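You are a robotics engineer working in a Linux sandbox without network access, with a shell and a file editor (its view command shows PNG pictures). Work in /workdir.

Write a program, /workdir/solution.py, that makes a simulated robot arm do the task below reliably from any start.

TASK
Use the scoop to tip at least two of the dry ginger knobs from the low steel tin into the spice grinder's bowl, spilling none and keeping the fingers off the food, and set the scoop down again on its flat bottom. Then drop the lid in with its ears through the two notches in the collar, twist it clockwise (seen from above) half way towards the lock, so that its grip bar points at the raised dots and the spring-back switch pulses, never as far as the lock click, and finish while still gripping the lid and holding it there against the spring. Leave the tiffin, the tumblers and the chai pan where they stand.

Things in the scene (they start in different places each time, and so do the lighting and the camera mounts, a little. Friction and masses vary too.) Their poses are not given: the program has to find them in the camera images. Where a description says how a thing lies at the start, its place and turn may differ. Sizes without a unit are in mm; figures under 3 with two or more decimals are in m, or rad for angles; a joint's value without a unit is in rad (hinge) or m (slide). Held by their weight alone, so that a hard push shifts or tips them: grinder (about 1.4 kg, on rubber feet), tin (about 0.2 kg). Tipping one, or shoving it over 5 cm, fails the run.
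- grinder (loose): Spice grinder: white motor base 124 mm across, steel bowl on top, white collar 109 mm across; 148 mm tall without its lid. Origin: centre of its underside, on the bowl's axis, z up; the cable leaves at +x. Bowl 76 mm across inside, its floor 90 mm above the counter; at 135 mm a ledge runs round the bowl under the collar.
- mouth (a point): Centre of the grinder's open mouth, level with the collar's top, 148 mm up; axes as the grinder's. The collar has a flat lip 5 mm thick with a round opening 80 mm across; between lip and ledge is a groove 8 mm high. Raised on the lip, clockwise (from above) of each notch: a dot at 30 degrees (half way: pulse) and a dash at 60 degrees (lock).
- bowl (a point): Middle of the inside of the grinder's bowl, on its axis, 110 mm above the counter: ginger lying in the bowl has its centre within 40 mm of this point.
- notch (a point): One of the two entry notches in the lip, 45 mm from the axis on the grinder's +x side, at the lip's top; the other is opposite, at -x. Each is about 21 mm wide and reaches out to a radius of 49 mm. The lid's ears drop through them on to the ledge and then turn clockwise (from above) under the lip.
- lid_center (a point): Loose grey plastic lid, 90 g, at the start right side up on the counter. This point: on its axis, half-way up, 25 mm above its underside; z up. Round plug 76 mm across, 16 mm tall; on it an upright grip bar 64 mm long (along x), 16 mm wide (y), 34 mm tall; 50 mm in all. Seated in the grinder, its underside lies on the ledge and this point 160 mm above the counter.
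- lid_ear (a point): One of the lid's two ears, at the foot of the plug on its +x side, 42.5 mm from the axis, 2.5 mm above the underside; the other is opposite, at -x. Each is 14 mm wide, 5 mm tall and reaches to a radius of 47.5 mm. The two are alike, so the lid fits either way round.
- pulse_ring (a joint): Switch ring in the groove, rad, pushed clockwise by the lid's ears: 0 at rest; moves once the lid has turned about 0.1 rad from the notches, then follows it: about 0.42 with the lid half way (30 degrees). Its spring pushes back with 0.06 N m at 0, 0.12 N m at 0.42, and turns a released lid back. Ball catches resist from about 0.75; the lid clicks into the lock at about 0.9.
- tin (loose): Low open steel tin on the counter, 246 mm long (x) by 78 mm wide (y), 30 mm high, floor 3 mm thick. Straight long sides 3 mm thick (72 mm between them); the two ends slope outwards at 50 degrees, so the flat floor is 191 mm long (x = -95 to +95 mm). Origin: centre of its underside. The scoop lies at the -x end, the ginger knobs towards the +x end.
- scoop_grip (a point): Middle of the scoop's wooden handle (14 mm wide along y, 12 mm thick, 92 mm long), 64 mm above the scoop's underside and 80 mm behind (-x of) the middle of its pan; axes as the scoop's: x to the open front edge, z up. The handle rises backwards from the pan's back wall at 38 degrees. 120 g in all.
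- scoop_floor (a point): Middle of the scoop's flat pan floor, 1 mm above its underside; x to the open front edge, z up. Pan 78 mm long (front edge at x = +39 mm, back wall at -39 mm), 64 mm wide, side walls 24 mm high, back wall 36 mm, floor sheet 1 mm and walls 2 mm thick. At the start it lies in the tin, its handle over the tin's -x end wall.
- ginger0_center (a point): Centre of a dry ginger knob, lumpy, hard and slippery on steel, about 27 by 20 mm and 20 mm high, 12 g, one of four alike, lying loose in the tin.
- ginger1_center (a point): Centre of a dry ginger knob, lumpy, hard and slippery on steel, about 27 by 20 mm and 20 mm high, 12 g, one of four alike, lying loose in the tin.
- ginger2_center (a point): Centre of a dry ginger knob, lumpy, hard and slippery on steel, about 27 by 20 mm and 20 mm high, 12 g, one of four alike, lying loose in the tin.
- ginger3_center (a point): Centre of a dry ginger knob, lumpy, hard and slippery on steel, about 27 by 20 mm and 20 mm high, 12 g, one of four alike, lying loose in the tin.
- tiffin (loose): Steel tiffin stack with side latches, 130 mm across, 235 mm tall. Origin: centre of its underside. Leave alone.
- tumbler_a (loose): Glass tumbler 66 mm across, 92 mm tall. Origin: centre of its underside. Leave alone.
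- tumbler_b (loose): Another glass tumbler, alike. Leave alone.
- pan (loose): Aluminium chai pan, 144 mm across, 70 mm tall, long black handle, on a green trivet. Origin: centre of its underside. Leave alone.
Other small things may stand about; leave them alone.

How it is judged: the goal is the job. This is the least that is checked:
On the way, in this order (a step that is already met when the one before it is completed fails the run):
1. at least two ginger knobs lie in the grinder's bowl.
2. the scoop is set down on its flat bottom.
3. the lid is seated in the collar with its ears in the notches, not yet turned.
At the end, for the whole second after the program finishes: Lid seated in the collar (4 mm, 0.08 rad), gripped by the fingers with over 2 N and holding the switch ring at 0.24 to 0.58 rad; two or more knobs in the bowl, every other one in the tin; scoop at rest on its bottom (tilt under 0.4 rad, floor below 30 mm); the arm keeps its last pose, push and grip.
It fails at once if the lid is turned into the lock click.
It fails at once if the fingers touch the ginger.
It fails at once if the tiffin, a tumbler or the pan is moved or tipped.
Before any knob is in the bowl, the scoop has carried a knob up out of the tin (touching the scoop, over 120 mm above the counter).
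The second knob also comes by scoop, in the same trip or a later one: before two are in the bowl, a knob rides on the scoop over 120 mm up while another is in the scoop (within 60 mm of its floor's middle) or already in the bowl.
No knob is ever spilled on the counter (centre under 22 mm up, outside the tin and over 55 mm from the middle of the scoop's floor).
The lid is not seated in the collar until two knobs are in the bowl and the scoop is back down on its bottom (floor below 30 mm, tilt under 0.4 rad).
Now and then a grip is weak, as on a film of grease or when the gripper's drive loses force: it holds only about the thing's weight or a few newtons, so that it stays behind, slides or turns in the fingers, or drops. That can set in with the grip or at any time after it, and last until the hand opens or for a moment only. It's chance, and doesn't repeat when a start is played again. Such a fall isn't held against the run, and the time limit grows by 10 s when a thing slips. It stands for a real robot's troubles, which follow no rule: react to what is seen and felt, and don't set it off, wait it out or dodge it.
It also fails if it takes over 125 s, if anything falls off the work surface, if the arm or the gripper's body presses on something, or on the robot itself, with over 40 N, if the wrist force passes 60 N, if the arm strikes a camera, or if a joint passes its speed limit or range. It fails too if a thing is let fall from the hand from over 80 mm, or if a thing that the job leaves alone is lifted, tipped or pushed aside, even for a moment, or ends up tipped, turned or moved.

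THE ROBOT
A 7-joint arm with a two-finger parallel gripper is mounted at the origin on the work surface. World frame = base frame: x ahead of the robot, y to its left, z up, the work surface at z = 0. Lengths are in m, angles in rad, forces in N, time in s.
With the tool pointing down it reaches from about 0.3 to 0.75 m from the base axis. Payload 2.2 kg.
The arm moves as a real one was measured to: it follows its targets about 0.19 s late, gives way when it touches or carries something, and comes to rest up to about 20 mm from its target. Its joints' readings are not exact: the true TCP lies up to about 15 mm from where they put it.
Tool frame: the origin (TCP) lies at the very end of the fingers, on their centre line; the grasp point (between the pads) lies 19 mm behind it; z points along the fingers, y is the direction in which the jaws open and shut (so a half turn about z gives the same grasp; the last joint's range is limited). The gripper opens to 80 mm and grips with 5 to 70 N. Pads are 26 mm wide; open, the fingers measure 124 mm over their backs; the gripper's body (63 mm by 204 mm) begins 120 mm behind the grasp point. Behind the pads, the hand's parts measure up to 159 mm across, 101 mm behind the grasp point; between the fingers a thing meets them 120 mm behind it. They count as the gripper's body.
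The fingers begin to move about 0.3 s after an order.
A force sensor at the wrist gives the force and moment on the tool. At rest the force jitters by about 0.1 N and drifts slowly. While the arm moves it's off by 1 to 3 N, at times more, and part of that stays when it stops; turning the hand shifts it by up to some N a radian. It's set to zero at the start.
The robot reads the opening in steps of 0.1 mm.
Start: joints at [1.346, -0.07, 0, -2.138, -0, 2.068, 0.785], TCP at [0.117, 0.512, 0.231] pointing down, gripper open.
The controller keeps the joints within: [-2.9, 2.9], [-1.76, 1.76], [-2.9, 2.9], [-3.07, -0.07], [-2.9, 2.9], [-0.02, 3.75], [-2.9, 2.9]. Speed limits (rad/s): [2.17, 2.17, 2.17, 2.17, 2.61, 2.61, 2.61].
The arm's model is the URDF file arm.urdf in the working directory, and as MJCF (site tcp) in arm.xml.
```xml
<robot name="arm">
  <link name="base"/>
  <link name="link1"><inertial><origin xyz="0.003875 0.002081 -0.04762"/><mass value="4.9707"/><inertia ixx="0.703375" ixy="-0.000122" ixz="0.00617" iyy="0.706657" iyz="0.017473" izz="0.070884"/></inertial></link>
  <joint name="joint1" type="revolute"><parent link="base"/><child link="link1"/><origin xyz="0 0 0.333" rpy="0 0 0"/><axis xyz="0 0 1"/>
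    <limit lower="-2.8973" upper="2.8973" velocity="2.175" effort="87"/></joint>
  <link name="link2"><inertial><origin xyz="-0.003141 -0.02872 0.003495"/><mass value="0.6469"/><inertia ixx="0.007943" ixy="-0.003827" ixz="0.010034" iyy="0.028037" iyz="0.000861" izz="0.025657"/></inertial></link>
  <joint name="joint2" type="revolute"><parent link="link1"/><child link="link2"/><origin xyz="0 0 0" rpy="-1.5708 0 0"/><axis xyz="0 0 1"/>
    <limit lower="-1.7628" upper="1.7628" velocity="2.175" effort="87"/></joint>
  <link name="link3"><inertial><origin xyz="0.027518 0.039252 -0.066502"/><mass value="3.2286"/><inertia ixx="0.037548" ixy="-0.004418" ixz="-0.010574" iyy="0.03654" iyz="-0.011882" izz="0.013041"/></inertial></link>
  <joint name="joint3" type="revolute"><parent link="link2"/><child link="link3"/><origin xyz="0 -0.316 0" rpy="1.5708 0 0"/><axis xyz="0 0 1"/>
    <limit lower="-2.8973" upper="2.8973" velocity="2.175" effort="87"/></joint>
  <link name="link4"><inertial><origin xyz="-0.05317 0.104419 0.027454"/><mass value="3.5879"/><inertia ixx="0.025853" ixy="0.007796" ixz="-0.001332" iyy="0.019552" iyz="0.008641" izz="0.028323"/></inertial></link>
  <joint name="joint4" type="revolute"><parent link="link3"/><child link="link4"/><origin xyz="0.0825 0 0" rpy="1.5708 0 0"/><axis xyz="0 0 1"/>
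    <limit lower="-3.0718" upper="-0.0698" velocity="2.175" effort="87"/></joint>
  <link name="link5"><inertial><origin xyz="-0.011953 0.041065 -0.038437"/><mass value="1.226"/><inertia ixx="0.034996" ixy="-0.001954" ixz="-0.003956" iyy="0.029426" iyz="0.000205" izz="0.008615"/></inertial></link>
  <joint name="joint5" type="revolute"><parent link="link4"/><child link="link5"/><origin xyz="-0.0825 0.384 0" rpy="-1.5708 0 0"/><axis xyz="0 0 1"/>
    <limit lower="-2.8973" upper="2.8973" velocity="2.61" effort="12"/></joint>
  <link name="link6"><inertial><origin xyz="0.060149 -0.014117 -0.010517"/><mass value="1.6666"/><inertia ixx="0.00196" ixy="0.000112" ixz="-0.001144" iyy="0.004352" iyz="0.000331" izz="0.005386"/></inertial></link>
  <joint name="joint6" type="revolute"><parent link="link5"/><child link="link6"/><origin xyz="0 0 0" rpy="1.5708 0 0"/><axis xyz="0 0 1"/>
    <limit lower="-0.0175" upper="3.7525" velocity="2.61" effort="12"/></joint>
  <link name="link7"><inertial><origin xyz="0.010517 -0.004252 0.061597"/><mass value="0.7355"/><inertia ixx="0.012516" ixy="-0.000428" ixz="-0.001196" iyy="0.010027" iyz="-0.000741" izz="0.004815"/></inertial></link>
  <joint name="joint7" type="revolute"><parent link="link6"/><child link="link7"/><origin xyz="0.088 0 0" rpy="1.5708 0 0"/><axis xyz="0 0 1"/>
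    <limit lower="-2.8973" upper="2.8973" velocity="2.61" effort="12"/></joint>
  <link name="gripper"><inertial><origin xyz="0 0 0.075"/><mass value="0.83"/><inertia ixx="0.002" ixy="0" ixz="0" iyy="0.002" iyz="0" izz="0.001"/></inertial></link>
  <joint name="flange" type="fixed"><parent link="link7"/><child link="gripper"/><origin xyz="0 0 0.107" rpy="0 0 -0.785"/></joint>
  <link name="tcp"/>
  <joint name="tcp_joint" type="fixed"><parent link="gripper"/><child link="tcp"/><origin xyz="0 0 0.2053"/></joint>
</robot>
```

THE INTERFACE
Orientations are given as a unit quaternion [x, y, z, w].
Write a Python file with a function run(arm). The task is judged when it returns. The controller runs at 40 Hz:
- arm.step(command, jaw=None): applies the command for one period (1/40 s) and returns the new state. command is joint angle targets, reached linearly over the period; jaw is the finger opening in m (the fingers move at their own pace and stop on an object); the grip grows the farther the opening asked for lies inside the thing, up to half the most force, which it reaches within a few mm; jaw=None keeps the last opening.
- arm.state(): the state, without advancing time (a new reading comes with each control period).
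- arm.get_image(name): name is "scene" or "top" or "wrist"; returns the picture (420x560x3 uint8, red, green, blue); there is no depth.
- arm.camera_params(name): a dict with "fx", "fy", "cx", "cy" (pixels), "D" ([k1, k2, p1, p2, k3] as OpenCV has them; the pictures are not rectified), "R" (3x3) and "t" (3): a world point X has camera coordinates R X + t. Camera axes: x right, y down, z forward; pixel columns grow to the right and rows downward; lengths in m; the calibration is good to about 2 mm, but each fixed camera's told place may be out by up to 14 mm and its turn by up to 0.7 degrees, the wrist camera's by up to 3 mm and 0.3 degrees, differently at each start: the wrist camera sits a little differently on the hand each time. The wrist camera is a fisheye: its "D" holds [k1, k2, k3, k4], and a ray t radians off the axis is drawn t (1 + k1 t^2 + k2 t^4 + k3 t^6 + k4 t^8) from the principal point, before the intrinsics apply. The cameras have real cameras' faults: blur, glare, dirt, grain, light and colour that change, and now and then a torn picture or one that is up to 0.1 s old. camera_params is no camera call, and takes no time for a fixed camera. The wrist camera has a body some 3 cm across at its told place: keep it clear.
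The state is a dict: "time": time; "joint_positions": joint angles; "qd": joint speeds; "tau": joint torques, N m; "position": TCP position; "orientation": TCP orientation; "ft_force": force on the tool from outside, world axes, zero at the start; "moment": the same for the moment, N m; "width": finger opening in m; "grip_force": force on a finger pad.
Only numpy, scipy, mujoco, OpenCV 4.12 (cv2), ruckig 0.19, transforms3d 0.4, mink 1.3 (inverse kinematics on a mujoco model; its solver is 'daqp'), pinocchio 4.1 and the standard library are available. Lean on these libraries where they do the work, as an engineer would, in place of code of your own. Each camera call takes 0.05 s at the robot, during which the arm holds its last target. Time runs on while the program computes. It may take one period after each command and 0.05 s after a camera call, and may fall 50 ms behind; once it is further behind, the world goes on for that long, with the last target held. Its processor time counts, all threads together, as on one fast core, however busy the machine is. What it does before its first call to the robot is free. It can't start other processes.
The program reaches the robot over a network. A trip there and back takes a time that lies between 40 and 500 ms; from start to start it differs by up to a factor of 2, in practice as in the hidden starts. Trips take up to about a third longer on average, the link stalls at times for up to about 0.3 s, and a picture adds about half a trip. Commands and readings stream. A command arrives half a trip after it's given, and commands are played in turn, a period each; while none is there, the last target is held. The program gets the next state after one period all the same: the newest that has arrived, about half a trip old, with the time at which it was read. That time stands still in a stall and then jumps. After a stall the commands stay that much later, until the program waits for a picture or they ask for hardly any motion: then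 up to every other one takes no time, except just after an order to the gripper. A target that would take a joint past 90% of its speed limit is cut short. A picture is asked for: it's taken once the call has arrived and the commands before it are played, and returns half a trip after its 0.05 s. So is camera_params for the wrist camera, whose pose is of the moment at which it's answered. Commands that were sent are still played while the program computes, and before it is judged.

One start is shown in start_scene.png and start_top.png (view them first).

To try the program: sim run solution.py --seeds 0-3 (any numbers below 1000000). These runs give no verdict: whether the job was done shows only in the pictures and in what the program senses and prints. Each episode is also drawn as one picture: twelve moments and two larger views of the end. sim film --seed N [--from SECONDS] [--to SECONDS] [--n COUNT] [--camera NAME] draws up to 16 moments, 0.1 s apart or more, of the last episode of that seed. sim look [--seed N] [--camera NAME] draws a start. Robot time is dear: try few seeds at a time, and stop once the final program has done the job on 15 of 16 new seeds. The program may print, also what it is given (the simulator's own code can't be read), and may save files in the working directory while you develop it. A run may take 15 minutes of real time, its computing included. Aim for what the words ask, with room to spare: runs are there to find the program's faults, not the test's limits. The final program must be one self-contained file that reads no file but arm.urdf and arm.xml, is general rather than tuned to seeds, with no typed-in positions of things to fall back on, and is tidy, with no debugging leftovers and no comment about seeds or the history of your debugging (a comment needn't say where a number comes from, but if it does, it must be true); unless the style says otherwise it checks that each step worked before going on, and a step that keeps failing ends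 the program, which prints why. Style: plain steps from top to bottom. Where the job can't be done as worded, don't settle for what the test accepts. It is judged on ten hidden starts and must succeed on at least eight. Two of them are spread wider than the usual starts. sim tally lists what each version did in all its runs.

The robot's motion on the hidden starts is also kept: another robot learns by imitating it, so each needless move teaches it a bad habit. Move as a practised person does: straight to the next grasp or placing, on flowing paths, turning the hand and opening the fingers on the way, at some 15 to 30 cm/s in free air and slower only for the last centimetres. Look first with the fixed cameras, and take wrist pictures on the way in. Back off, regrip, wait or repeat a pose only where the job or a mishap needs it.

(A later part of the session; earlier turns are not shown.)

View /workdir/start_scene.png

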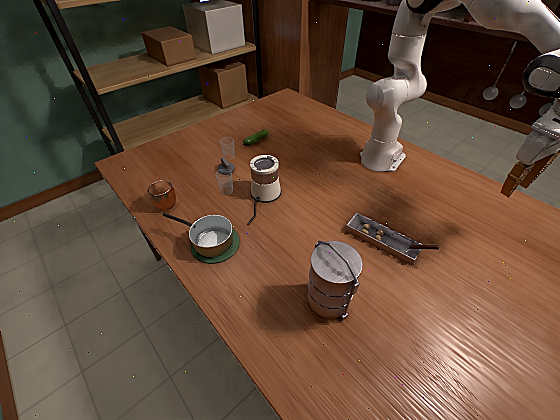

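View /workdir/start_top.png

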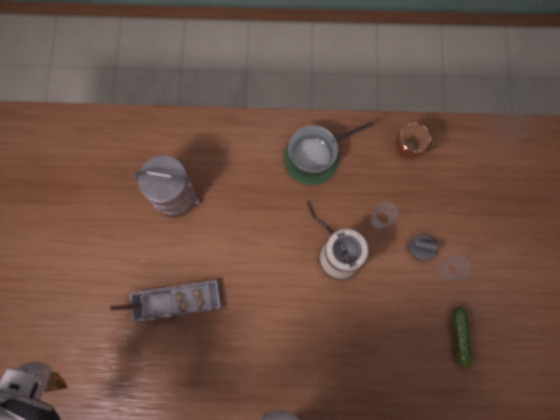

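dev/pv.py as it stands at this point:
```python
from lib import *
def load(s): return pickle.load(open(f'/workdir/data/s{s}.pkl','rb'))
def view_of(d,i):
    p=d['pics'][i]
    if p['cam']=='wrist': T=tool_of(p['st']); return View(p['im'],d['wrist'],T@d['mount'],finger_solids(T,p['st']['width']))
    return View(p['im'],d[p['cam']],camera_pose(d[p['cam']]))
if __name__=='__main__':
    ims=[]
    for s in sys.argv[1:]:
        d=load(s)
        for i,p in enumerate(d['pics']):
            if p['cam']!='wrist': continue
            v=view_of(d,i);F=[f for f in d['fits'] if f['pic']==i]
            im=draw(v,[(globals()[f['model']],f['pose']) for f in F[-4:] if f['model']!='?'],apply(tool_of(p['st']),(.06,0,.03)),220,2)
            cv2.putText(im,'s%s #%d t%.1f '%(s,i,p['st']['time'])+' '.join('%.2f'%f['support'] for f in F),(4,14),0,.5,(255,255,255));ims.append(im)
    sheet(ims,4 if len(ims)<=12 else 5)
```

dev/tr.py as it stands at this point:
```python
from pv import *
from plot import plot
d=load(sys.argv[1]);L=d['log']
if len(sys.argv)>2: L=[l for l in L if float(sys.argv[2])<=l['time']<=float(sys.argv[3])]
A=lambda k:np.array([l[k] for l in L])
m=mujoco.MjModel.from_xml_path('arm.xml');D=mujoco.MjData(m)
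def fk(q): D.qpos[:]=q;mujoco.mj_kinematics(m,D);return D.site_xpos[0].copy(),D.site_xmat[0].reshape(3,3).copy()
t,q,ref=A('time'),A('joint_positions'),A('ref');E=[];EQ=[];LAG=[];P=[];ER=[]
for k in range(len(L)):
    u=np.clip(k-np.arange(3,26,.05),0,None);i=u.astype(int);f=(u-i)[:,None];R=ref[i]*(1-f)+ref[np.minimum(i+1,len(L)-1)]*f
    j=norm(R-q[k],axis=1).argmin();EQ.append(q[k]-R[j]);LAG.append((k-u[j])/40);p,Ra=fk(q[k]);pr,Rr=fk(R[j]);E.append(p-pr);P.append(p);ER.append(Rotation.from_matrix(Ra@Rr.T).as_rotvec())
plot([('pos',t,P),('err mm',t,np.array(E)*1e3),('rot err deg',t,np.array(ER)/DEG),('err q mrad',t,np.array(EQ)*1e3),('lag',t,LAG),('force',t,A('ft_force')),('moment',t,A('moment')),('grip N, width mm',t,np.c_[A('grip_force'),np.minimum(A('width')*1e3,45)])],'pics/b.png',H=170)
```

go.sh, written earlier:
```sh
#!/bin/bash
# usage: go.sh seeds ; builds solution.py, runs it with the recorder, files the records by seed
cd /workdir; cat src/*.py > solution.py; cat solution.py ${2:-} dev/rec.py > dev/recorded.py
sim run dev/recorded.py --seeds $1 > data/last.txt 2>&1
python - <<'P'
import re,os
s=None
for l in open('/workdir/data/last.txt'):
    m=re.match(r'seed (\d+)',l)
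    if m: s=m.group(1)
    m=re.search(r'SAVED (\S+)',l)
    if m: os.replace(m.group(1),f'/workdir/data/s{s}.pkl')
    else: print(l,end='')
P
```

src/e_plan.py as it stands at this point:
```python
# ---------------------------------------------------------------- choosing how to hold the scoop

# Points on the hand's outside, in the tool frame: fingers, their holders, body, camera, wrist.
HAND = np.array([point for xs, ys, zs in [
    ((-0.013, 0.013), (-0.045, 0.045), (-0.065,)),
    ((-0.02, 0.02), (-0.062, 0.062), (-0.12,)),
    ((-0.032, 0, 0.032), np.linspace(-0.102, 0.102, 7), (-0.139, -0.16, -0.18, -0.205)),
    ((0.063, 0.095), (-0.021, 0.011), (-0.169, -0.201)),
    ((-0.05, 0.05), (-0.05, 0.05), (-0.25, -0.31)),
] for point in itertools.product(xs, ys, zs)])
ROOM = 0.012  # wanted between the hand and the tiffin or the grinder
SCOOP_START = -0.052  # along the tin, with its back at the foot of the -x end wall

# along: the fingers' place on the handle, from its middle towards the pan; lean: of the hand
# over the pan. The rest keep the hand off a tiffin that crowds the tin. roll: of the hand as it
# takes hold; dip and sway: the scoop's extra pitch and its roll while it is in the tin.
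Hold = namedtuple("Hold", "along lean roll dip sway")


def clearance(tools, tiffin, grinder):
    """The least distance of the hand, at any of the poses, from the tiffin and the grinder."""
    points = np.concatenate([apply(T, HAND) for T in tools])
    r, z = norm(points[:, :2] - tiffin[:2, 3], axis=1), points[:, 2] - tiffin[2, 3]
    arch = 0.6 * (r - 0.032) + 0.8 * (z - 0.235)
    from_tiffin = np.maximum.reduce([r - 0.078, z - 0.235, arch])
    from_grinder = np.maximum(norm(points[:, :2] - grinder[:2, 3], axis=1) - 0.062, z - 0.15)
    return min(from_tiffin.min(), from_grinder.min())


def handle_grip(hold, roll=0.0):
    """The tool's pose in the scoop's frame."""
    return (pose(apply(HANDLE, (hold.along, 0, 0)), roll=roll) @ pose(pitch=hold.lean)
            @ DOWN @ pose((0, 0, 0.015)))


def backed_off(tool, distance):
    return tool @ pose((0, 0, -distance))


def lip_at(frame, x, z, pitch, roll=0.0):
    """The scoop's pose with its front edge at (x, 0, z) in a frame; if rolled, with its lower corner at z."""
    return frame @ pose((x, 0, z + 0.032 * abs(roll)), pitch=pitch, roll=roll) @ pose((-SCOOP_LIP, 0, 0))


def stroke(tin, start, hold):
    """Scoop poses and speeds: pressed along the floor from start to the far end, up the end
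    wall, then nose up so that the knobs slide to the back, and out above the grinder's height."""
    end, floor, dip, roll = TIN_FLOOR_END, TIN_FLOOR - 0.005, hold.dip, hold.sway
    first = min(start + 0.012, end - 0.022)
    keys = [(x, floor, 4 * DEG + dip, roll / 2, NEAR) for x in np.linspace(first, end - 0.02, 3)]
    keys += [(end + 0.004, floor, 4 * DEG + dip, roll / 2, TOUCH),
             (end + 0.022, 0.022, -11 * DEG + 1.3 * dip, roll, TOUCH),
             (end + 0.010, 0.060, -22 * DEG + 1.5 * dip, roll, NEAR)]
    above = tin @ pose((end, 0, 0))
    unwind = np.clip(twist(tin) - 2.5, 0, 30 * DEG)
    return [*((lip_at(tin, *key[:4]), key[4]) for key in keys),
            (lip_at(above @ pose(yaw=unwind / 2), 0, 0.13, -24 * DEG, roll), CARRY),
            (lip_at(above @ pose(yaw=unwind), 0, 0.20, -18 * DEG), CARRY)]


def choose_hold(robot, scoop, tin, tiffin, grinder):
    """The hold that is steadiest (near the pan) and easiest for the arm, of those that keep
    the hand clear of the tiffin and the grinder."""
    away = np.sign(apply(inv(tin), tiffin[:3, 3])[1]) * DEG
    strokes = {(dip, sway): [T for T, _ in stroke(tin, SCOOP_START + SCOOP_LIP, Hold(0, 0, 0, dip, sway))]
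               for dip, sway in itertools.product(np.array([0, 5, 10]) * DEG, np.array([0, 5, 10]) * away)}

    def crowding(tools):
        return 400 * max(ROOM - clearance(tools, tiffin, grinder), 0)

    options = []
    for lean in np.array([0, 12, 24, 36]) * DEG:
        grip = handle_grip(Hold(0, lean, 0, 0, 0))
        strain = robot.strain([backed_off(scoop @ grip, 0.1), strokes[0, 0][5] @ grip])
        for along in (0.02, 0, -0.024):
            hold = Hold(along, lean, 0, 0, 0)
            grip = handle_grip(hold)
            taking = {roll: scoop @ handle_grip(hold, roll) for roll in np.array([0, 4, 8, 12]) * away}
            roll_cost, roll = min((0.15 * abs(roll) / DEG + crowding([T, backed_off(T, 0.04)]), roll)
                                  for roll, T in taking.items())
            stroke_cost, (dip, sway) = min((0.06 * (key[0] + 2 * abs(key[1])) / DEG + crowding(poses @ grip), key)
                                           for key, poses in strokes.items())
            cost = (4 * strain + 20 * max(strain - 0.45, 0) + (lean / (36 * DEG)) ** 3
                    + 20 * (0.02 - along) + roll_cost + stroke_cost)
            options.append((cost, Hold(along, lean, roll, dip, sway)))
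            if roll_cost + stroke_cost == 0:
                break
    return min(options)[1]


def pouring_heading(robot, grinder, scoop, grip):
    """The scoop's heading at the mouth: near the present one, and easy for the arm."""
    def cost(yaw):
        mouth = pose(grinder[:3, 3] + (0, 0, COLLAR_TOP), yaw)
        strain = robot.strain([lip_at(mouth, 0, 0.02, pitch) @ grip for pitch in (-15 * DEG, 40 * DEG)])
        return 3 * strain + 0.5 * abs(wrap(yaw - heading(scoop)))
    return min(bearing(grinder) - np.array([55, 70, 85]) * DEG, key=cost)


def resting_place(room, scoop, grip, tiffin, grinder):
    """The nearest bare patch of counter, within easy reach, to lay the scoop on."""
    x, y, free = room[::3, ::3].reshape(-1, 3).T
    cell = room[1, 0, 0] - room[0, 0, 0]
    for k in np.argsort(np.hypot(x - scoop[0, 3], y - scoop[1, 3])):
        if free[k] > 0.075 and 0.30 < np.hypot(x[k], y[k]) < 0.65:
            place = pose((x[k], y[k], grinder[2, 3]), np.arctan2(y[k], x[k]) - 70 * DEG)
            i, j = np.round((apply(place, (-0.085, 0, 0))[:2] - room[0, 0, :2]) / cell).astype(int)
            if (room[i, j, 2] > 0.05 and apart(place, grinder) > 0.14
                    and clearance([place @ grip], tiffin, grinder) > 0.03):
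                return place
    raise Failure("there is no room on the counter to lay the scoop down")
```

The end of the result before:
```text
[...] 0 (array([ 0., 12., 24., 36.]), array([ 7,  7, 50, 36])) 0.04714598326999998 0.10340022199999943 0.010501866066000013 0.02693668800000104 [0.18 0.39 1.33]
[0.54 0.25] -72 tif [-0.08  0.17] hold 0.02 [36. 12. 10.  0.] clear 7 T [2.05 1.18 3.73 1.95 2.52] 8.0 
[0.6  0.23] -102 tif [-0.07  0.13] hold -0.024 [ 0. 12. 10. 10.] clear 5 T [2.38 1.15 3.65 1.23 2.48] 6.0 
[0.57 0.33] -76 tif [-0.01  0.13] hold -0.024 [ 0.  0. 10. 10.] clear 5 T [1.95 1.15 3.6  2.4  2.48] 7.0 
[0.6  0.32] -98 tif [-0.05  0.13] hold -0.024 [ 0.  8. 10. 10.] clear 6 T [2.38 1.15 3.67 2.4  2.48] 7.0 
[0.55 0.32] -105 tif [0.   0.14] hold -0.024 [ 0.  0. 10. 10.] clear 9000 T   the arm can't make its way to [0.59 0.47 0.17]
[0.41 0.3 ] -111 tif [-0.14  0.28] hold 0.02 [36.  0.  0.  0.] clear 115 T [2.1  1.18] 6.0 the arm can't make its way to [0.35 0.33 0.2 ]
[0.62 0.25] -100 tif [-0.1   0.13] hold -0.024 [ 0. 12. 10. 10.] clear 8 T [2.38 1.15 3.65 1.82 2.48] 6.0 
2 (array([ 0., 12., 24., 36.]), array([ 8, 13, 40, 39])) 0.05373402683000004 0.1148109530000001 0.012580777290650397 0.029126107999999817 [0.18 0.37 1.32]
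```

```bash
cd /workdir; sed -i 's|(lean / (36 \* DEG)) \*\* 3|(lean / (30 * DEG)) ** 4|; s|0.15 \* abs(roll) / DEG|0.25 * abs(roll) / DEG|' src/e_plan.py
cat > src/f_job.py <<'E'
# ---------------------------------------------------------------- the job

OPEN = 0.040
JAW_TIME = 0.7  # from the order until the fingers have opened or shut
SCOOP_WEIGHT, LID_WEIGHT = 1.4, 0.9
POUR_LIP = -0.016  # the scoop's front edge, from the middle of the mouth
LID_GRIP = pose((0, 0, 0.025)) @ DOWN
PULSE = 30 * DEG
SEEN = 0.4  # the support from which a fit counts


def attempt(what, step, mend=None, tries=4):
    """Do a step, mending things and starting it again after a mishap."""
    for number in range(1, tries + 1):
        try:
            if number > 1 and mend:
                mend()
            return step()
        except Mishap as mishap:
            print(f"{what}, try {number}: {mishap}")
    raise Failure(f"{what} went wrong {tries} times")


class Job:
    """What is known of the scene, in the frame of the arm's own readings, and the steps."""

    def __init__(self, robot):
        self.robot = robot
        self.grip = None  # the tool's pose in the frame of what it holds
        self.in_bowl = 0

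    @property
    def held(self):
        return self.robot.tool @ inv(self.grip)

    def carry(self, *stops, **options):
        """Move what is held through the stops."""
        self.robot.move(*((T @ self.grip, speed) for T, speed in stops), **{"alarm": self.dropped, **options})

    def dropped(self):
        return self.robot.empty and "it slipped out of the fingers"

    def slackened(self):
        return not self.robot.firm and "the grip went weak"

    def see(self, what, find, **options):
        """A wrist picture and the pose that find() makes out in it; a poor picture is taken again."""
        for _ in range(3):
            view = self.robot.look(**options)
            found = find(view)
            if found.support > SEEN:
                return view, found.pose
            options = {}
        raise Mishap(f"{what} can't be made out")

    def release(self):
        self.robot.payload, self.grip = 0.0, None
        self.robot.wait(JAW_TIME - 0.2, OPEN)

    def travel(self, goal, height):
        """With an empty hand to a pose, over everything lower than the height."""
        here = self.robot.target
        stops = [(goal, FREE)]
        if apart(here, goal) > 0.08:
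            up = backed_off(here, 0.06)
            over = pose(goal[:3, 3] + 0.05 * (here[:3, 3] - goal[:3, 3]) / apart(here, goal)) @ pose(-goal[:3, 3]) @ goal
            stops[:0] = [(up, CARRY), (at_height(up, max(up[2, 3], height)), FREE), (at_height(over, height), FREE)]
        self.robot.move(*stops, jaw=OPEN, blend=0.6)

    # ---- looking round

    def look_round(self):
        layout = survey(self.robot.look_from_top())
        if layout is None:
            raise Mishap("the tin, the grinder and the lid can't all be made out")
        self.tin, self.grinder, self.lid, self.tiffin, self.room = layout
        self.scoop = self.tin @ pose((SCOOP_START, 0, TIN_FLOOR))

    def find_tin(self, view, blockers=()):
        """The tin, up to a few centimetres from where it is thought to be."""
        plan = Plan(view, self.tin[:3, 3], 0.2, 0.003, self.tin[2, 3])
        rough = find_tin(plan, heading(self.tin) + np.array([-3, -1, 1, 3]) * DEG, plan.distance(self.tin[:3, 3]) < 0.06)
        return fit(view, TIN, [rough.pose], spread(0.004, 0.008, DEG, 0.3 * DEG), blockers)

    def go_to_scoop(self):
        """Over the handle, where the wrist camera tells how far off the top camera was."""
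        self.hold = choose_hold(self.robot, self.scoop, self.tin, self.tiffin, self.grinder)
        self.robot.move((backed_off(self.scoop @ handle_grip(self.hold), 0.11), FREE), jaw=OPEN, blend=0.7)
        self.view, tin = self.see("the tin", self.find_tin)
        error = upright(tin) @ inv(self.tin)
        self.grinder, self.lid, self.tiffin, self.scoop = (
            error @ T for T in (self.grinder, self.lid, self.tiffin, self.scoop))
        self.room[..., :2] = self.room[..., :2] @ error[:2, :2].T + error[:2, 3]
        self.tin = tin

    # ---- the scoop

    def in_tin(self, scoop):
        return np.all(abs(apply(inv(self.tin), scoop[:3, 3])[:2]) < (0.11, 0.03))

    def find_lying_scoop(self, view):
        """Where it was left, else anywhere along the tin, else on the counter near by."""
        found = fit(view, SCOOP, [self.scoop], [0.004, 0.002, 0.001, 0, 0, DEG])
        if found.support < 0.5:
            along_tin = [self.tin @ pose((x, 0, TIN_FLOOR)) for x in np.arange(-0.055, 0.06, 0.008)]
            plan = Plan(view, self.scoop[:3, 3], 0.2, 0.003, self.tin[2, 3])
            x, y, _ = apply(inv(self.tin), np.dstack([plan.x, plan.y, 0 * plan.x])).transpose(2, 0, 1)
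            pan = find_scoop_pan(plan, ((abs(x) > 0.15) | (abs(y) > 0.065)) & (plan.distance(self.grinder[:3, 3]) > 0.09))
            on_counter = [pan.pose @ pose(yaw=yaw) for yaw in np.arange(0, 360, 8) * DEG]
            found = max(found, fit(view, SCOOP, along_tin, [0.004, 0.002, 0.002, 0, 2 * DEG, DEG]),
                        fit(view, SCOOP, on_counter, spread(0.005, 0.003, 3 * DEG)), key=lambda f: f.support)
        return found

    def find_held_scoop(self, view):
        """Where it was gripped, else turned about the fingers or slid between them."""
        pivot = self.robot.tool @ pose((0, 0, -0.012))
        guesses = [pivot @ pose(pitch=-angle) @ inv(pivot) @ self.held for angle in np.arange(-12, 80, 4) * DEG]
        return max(fit(view, SCOOP, [self.held], [0.0015, 0.0015, 0.0015, 0, 0.7 * DEG, 0.5 * DEG]),
                   fit(view, SCOOP, guesses, [0.004, 0.001, 0.004, 0, 2 * DEG, 0.5 * DEG]),
                   key=lambda f: f.support - 0.08 * min(norm(f.pose - self.held) / 0.02, 1))

    def check_scoop(self, **options):
        """A picture that updates the scoop's pose in the fingers."""
        view, scoop = self.see("the scoop in the fingers", self.find_held_scoop, **options)
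        self.grip = inv(scoop) @ self.robot.tool
        if abs(pitch_of(self.grip) - self.hold.lean) > 15 * DEG:
            raise Mishap("the scoop turned in the fingers")
        return view

    def take_scoop(self):
        robot = self.robot
        found = self.find_lying_scoop(self.view)
        self.scoop = found.pose if found.support > SEEN else self.see("the scoop", self.find_lying_scoop)[1]
        tool = self.scoop @ handle_grip(self.hold, self.hold.roll)
        robot.move((backed_off(tool, 0.03), CARRY), (tool, NEAR))
        view = robot.look(JAW_TIME, jaw=0.0)
        taken = inv(self.scoop) @ robot.tool
        self.grip = pose((taken[0, 3], 0, taken[2, 3]), pitch=pitch_of(taken)) @ DOWN
        if not robot.firm:
            raise Mishap("the fingers have no firm hold of the handle")
        robot.payload = SCOOP_WEIGHT
        found = fit(view, SCOOP, [self.held], [0.001, 0.002, 0.0005, 0, 0, 0.5 * DEG])
        if found.support > SEEN:
            self.grip = inv(found.pose) @ robot.tool

    def load_scoop(self):
        """Push the scoop under the knobs and lift it out. Returns how many are on it."""
        start, _, height = apply(inv(self.tin) @ self.held, (SCOOP_LIP, 0, 0))
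        if height > 0.015 or not self.in_tin(self.held):
            start = self.enter_tin()
        self.carry(*stroke(self.tin, start, self.hold), blend=0.4, contact=True, alarm=self.slackened)
        self.view = self.check_scoop()
        return knobs_on_scoop(self.view, self.held)

    def enter_tin(self):
        """Bring the scoop down into the tin's near end, nose first. Returns where its lip is."""
        above = lip_at(self.tin, -0.02, 0.055, 10 * DEG + self.hold.dip, self.hold.sway)
        self.carry(*self.hop(above), (above, CARRY))
        view = self.check_scoop()
        found = fit(view, TIN, [self.tin], spread(0.005, 0.002, 2 * DEG), placed(self.held, SCOOP_PAN + SCOOP.solids))
        if found.support > SEEN:
            self.tin = found.pose
        self.carry((lip_at(self.tin, -0.03, 0.035, 18 * DEG, self.hold.sway / 2), NEAR),
                   (lip_at(self.tin, -0.03, TIN_FLOOR, 18 * DEG, self.hold.sway / 2), NEAR), contact=True)
        return -0.02

    def hop(self, goal):
        """Stops that take the scoop to above a pose, over the grinder's height if it passes near."""
        here = self.held
        if apart(here, goal) < 0.02:
            return []
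        way = np.linspace(here[:3, 3], goal[:3, 3], 12)
        near = norm(way[:, :2] - self.grinder[:2, 3], axis=1)[2:].min() < 0.125
        height = self.grinder[2, 3] + (0.20 if near else 0.09)
        rise = [(at_height(here, height), CARRY)] if here[2, 3] < height - 0.01 else []
        return [*rise, (at_height(goal, max(height, goal[2, 3])), FREE)]

    def find_collar(self, view, blockers, error):
        offsets = np.arange(-error, error + 1e-6, 0.008)
        guesses = [pose((x, y, 0)) @ self.grinder for x in offsets for y in offsets]
        return fit(view, COLLAR, guesses, spread(0.004, 0.005, 2 * DEG, 0.2 * DEG), blockers)

    def pour(self, count):
        """Tip the knobs into the bowl."""
        def mouth():
            return pose(apply(self.grinder, (0, 0, COLLAR_TOP)), yaw)

        def aim(view, error):
            found = self.find_collar(view, placed(self.held, SCOOP_PAN + SCOOP.solids), error)
            if found.support > SEEN:
                self.grinder = found.pose
            return found.support > SEEN

        aim(self.view, 0.008)
        yaw = pouring_heading(self.robot, self.grinder, self.held, self.grip)
        self.carry((lip_at(mouth(), POUR_LIP, 0.036, -12 * DEG), CARRY), blend=0.7)
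        if not any(aim(self.check_scoop(), 0.016) for _ in range(3)):
            raise Mishap("the grinder's mouth can't be made out")
        for steepness in (38 * DEG, 52 * DEG):
            self.carry((lip_at(mouth(), POUR_LIP, 0.015, 3 * DEG), NEAR),
                       (lip_at(mouth(), POUR_LIP, 0.009, steepness), 0.06))
            self.robot.wait(0.15)
            self.carry((lip_at(mouth(), POUR_LIP - 0.01, 0.025, steepness - 8 * DEG), CARRY),
                       (lip_at(mouth(), -0.062, 0.035, 32 * DEG - self.hold.lean), CARRY))
            view = self.check_scoop()
            if not knobs_on_scoop(view, self.held):
                break
        aim(view, 0)
        self.in_bowl = knobs_in_bowl(view, self.grinder)
        print(f"{count} knobs scooped, {self.in_bowl} seen in the bowl")

    def lay_scoop(self, place):
        """Put the scoop down at a place and let go. One that hangs nose down in the fingers is
        stood on its lip as flat as the hand allows, and settles when they open."""
        nose_down = max(self.hold.lean - pitch_of(self.grip) - 20 * DEG, 0)
        landing = lip_at(place, SCOOP_LIP, 0, nose_down)
        self.scoop = place
        self.carry(*self.hop(raised(landing, 0.02)), (raised(landing, 0.02), CARRY), (raised(landing, -0.004), TOUCH),
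                   blend=0.6, contact=True)
        self.release()

    def recover_scoop(self):
        """After a mishap: lay the scoop down if it is still in the fingers, and get over it again."""
        robot = self.robot
        if self.grip is not None and not robot.empty:
            found = self.find_held_scoop(robot.look())
            if found.support > SEEN:
                self.grip = inv(found.pose) @ robot.tool
            if apply(self.held, (SCOOP_LIP, 0, 0))[2] < self.tin[2, 3] + 0.012:
                self.scoop = at_height(upright(self.held), self.tin[2, 3] + TIN_FLOOR * self.in_tin(self.held))
            elif apart(self.held, self.tin) < 0.11:
                self.lay_scoop(self.tin @ pose((SCOOP_START + 0.008, 0, TIN_FLOOR)))
            else:
                self.lay_scoop(resting_place(self.room, self.held, self.grip, self.tiffin, self.grinder))
        elif self.grip is not None:
            self.scoop = at_height(upright(self.held), self.tin[2, 3])
        if self.grip is not None:
            self.release()
        for _ in range(2):
            self.hold = choose_hold(robot, self.scoop, self.tin, self.tiffin, self.grinder)
            self.travel(backed_off(self.scoop @ handle_grip(self.hold), 0.11), self.tin[2, 3] + 0.2)
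            expected = self.scoop
            if self.in_tin(expected):
                self.tin = self.see("the tin", self.find_tin)[1]
            self.view, self.scoop = self.see("the scoop", self.find_lying_scoop)
            if norm(self.scoop - expected) < 0.1:
                break

    def fill_bowl(self):
        if self.grip is None:
            self.take_scoop()
        for _ in range(4):
            count = self.load_scoop()
            if count and count + self.in_bowl >= 2:
                self.pour(count)
            if self.in_bowl >= 2:
                return
        raise Failure("the scoop doesn't bring two knobs into the bowl")

    def put_scoop_away(self):
        if self.grip is not None and not self.robot.empty:
            self.lay_scoop(resting_place(self.room, self.held, self.grip, self.tiffin, self.grinder))
        elif self.grip is not None:
            self.release()
        self.scoop = self.see("the scoop, flat on the counter,", self.find_lying_scoop, after=0.0)[1]

    # ---- the lid

    def facing_out(self, T, turn=0.0):
        """Of the two ways round that are alike, the one that the last joint finds easier."""
        return T @ pose(yaw=np.pi * (abs(wrap(heading(T) - bearing(T) - turn)) > np.pi / 2))

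    def find_lying_lid(self, view):
        plan = Plan(view, self.lid[:3, 3], 0.16, 0.003, self.lid[2, 3])
        rough = find_lid(plan, (plan.distance(self.lid[:3, 3]) < 0.1) & (plan.distance(self.grinder[:3, 3]) > 0.09))
        return fit(view, LID, every_turn(pose(rough.pose[:3, 3], heading(self.lid))), spread(0.003, 0.006, 3 * DEG))

    def find_held_lid(self, view):
        """Where it was gripped, else slid or turned between the fingers."""
        found = fit(view, LID, [self.held], [0.001, 0.001, 0.001, 0, 0.5 * DEG, 0.5 * DEG])
        pivot = self.robot.tool @ pose((0, 0, -0.008))
        guesses = [pivot @ pose((0, 0, slide), pitch=angle) @ inv(pivot) @ self.held
                   for slide in (0, 0.008, 0.016) for angle in np.arange(-24, 25, 8) * DEG]
        slipped = fit(view, LID, guesses, [0.003, 0.0005, 0.004, 0, 4 * DEG, 0.5 * DEG])
        return slipped if slipped.support > found.support + 0.1 else found

    def take_lid(self):
        robot = self.robot
        self.lid = self.facing_out(self.lid)
        self.travel(raised(self.lid, 0.075) @ LID_GRIP, self.grinder[2, 3] + 0.19)
        self.lid = self.see("the lid", self.find_lying_lid)[1]
        self.grasp_lid()

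    def grasp_lid(self):
        robot = self.robot
        robot.move((raised(self.lid, 0.035) @ LID_GRIP, CARRY), (self.lid @ LID_GRIP, NEAR))
        for _ in range(3):
            view = robot.look(JAW_TIME, jaw=0.0)
            if robot.firm:
                break
            self.release()
        else:
            raise Mishap("the fingers get no firm hold of the lid")
        taken = inv(self.lid) @ robot.tool
        self.grip = pose((taken[0, 3], 0, taken[2, 3]), pitch=pitch_of(taken)) @ DOWN
        robot.payload = LID_WEIGHT
        found = fit(view, LID, [self.held], [0.0015, 0.002, 0.0015, 0, 0, 0.7 * DEG])
        if found.support > SEEN:
            self.grip = inv(found.pose) @ robot.tool

    def check_lid(self, error=0.0):
        """A picture that updates the lid's pose in the fingers and the grinder's. Returns the
        lid's pose in the grinder's frame."""
        def find_both(view):
            lid = self.find_held_lid(view)
            if lid.support > SEEN:
                self.grip = inv(lid.pose) @ self.robot.tool
            collar = self.find_collar(view, placed(self.held, LID.solids), error)
            return Fit(collar.pose, min(collar.support, lid.support + 0.1))
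        self.grinder = self.see("the lid or the collar", find_both)[1]
        return inv(self.grinder) @ self.held

    def seat_lid(self):
        """Lower the lid through the notches on to the ledge."""
        self.grinder = self.grinder @ pose(yaw=np.pi * (abs(twist(self.grinder) - np.clip(twist(self.held), -0.3, 0.7)) > np.pi / 2))
        above = self.grinder @ pose((0, 0, COLLAR_TOP + 0.022))
        self.carry((at_height(self.held, above[2, 3] + 0.005), FREE), (above, FREE), blend=0.6)
        self.check_lid(0.016)
        for _ in range(4):
            self.carry((raised(self.grinder, COLLAR_TOP + 0.006), NEAR), (raised(self.grinder, LEDGE - 0.004), 0.04),
                       contact=True)
            self.robot.wait(0.45)
            if (inv(self.grinder) @ self.held)[2, 3] < LEDGE + 0.004:
                return
            print("the lid came down on the lip", self.check_lid()[:3].round(4))
        raise Mishap("the lid doesn't drop through the notches")

    def pulse(self):
        """Twist the seated lid half way to the lock, and see that it has followed."""
        seated = at_height(upright(self.held), self.grinder[2, 3] + LEDGE - 0.003)
        self.carry((pose(seated[:3, 3], heading(self.grinder) - PULSE), 0.08), contact=True, alarm=None)
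        lid = self.check_lid()
        print("lid in the grinder", lid[:3, 3].round(4), heading(lid) / DEG, tilt(lid) / DEG, self.robot.state["grip_force"])


def run(arm):
    job = Job(Robot(arm))
    try:
        attempt("looking round", job.look_round)
        attempt("going to the scoop", job.go_to_scoop, tries=2)
        attempt("scooping", job.fill_bowl, job.recover_scoop)
        attempt("laying the scoop down", job.put_scoop_away)
        attempt("taking the lid", job.take_lid)
        attempt("seating the lid", job.seat_lid)
        attempt("pulsing", job.pulse)
    except Failure as failure:
        print(f"stopped: {failure}")
E
sed -i "s/unb=self.unbalance.copy(), payload=self.payload, fr=.*/drag=self.drag.values.copy(), payload=self.payload)/" dev/rec.py
dev/go.sh 0-2; python dev/pv.py 0 2;python dev/tr.py 2
```

View /workdir/pics/a.png

View /workdir/pics/b.png

```text
seed 0: ran (39.43 s, 0.53 s of it while the program computed)
  peaks (forces smoothed over 0.04 s; joint_speed as a share of its limit): {'wrist_N': 4.5, 'joint_speed': 0.53}
  printed:
    2 knobs scooped, 4 seen in the bowl
    lid in the grinder [-0.0017  0.0008  0.1382] -29.58838525357251 19.112928363599547 35.007446743547916
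seed 1: ran (34.09 s, 0.77 s of it while the program computed)
  peaks (forces smoothed over 0.04 s; joint_speed as a share of its limit): {'wrist_N': 3.27, 'joint_speed': 0.51}
  printed:
    3 knobs scooped, 3 seen in the bowl
    lid in the grinder [-0.0018  0.0008  0.1402] -29.862548583842788 19.399282510514286 35.00275321304798
seed 2: ran (61.53 s, 0.72 s of it while the program computed)
  peaks (forces smoothed over 0.04 s; joint_speed as a share of its limit): {'wrist_N': 8.72, 'joint_speed': 0.54}
  printed:
    scooping, try 1: the scoop in the fingers can't be made out
    scooping, try 2: the scoop in the fingers can't be made out
    3 knobs scooped, 4 seen in the bowl
    lid in the grinder [-0.0014 -0.0006  0.134 ] -29.63685206428779 0.05918056669009009 35.041700173169374
seed 0 drawn, picture: /workdir/pics/film_10_0.png
seed 1 drawn, picture: /workdir/pics/film_10_1.png
seed 2 drawn, picture: /workdir/pics/film_10_2.png
3 run
```

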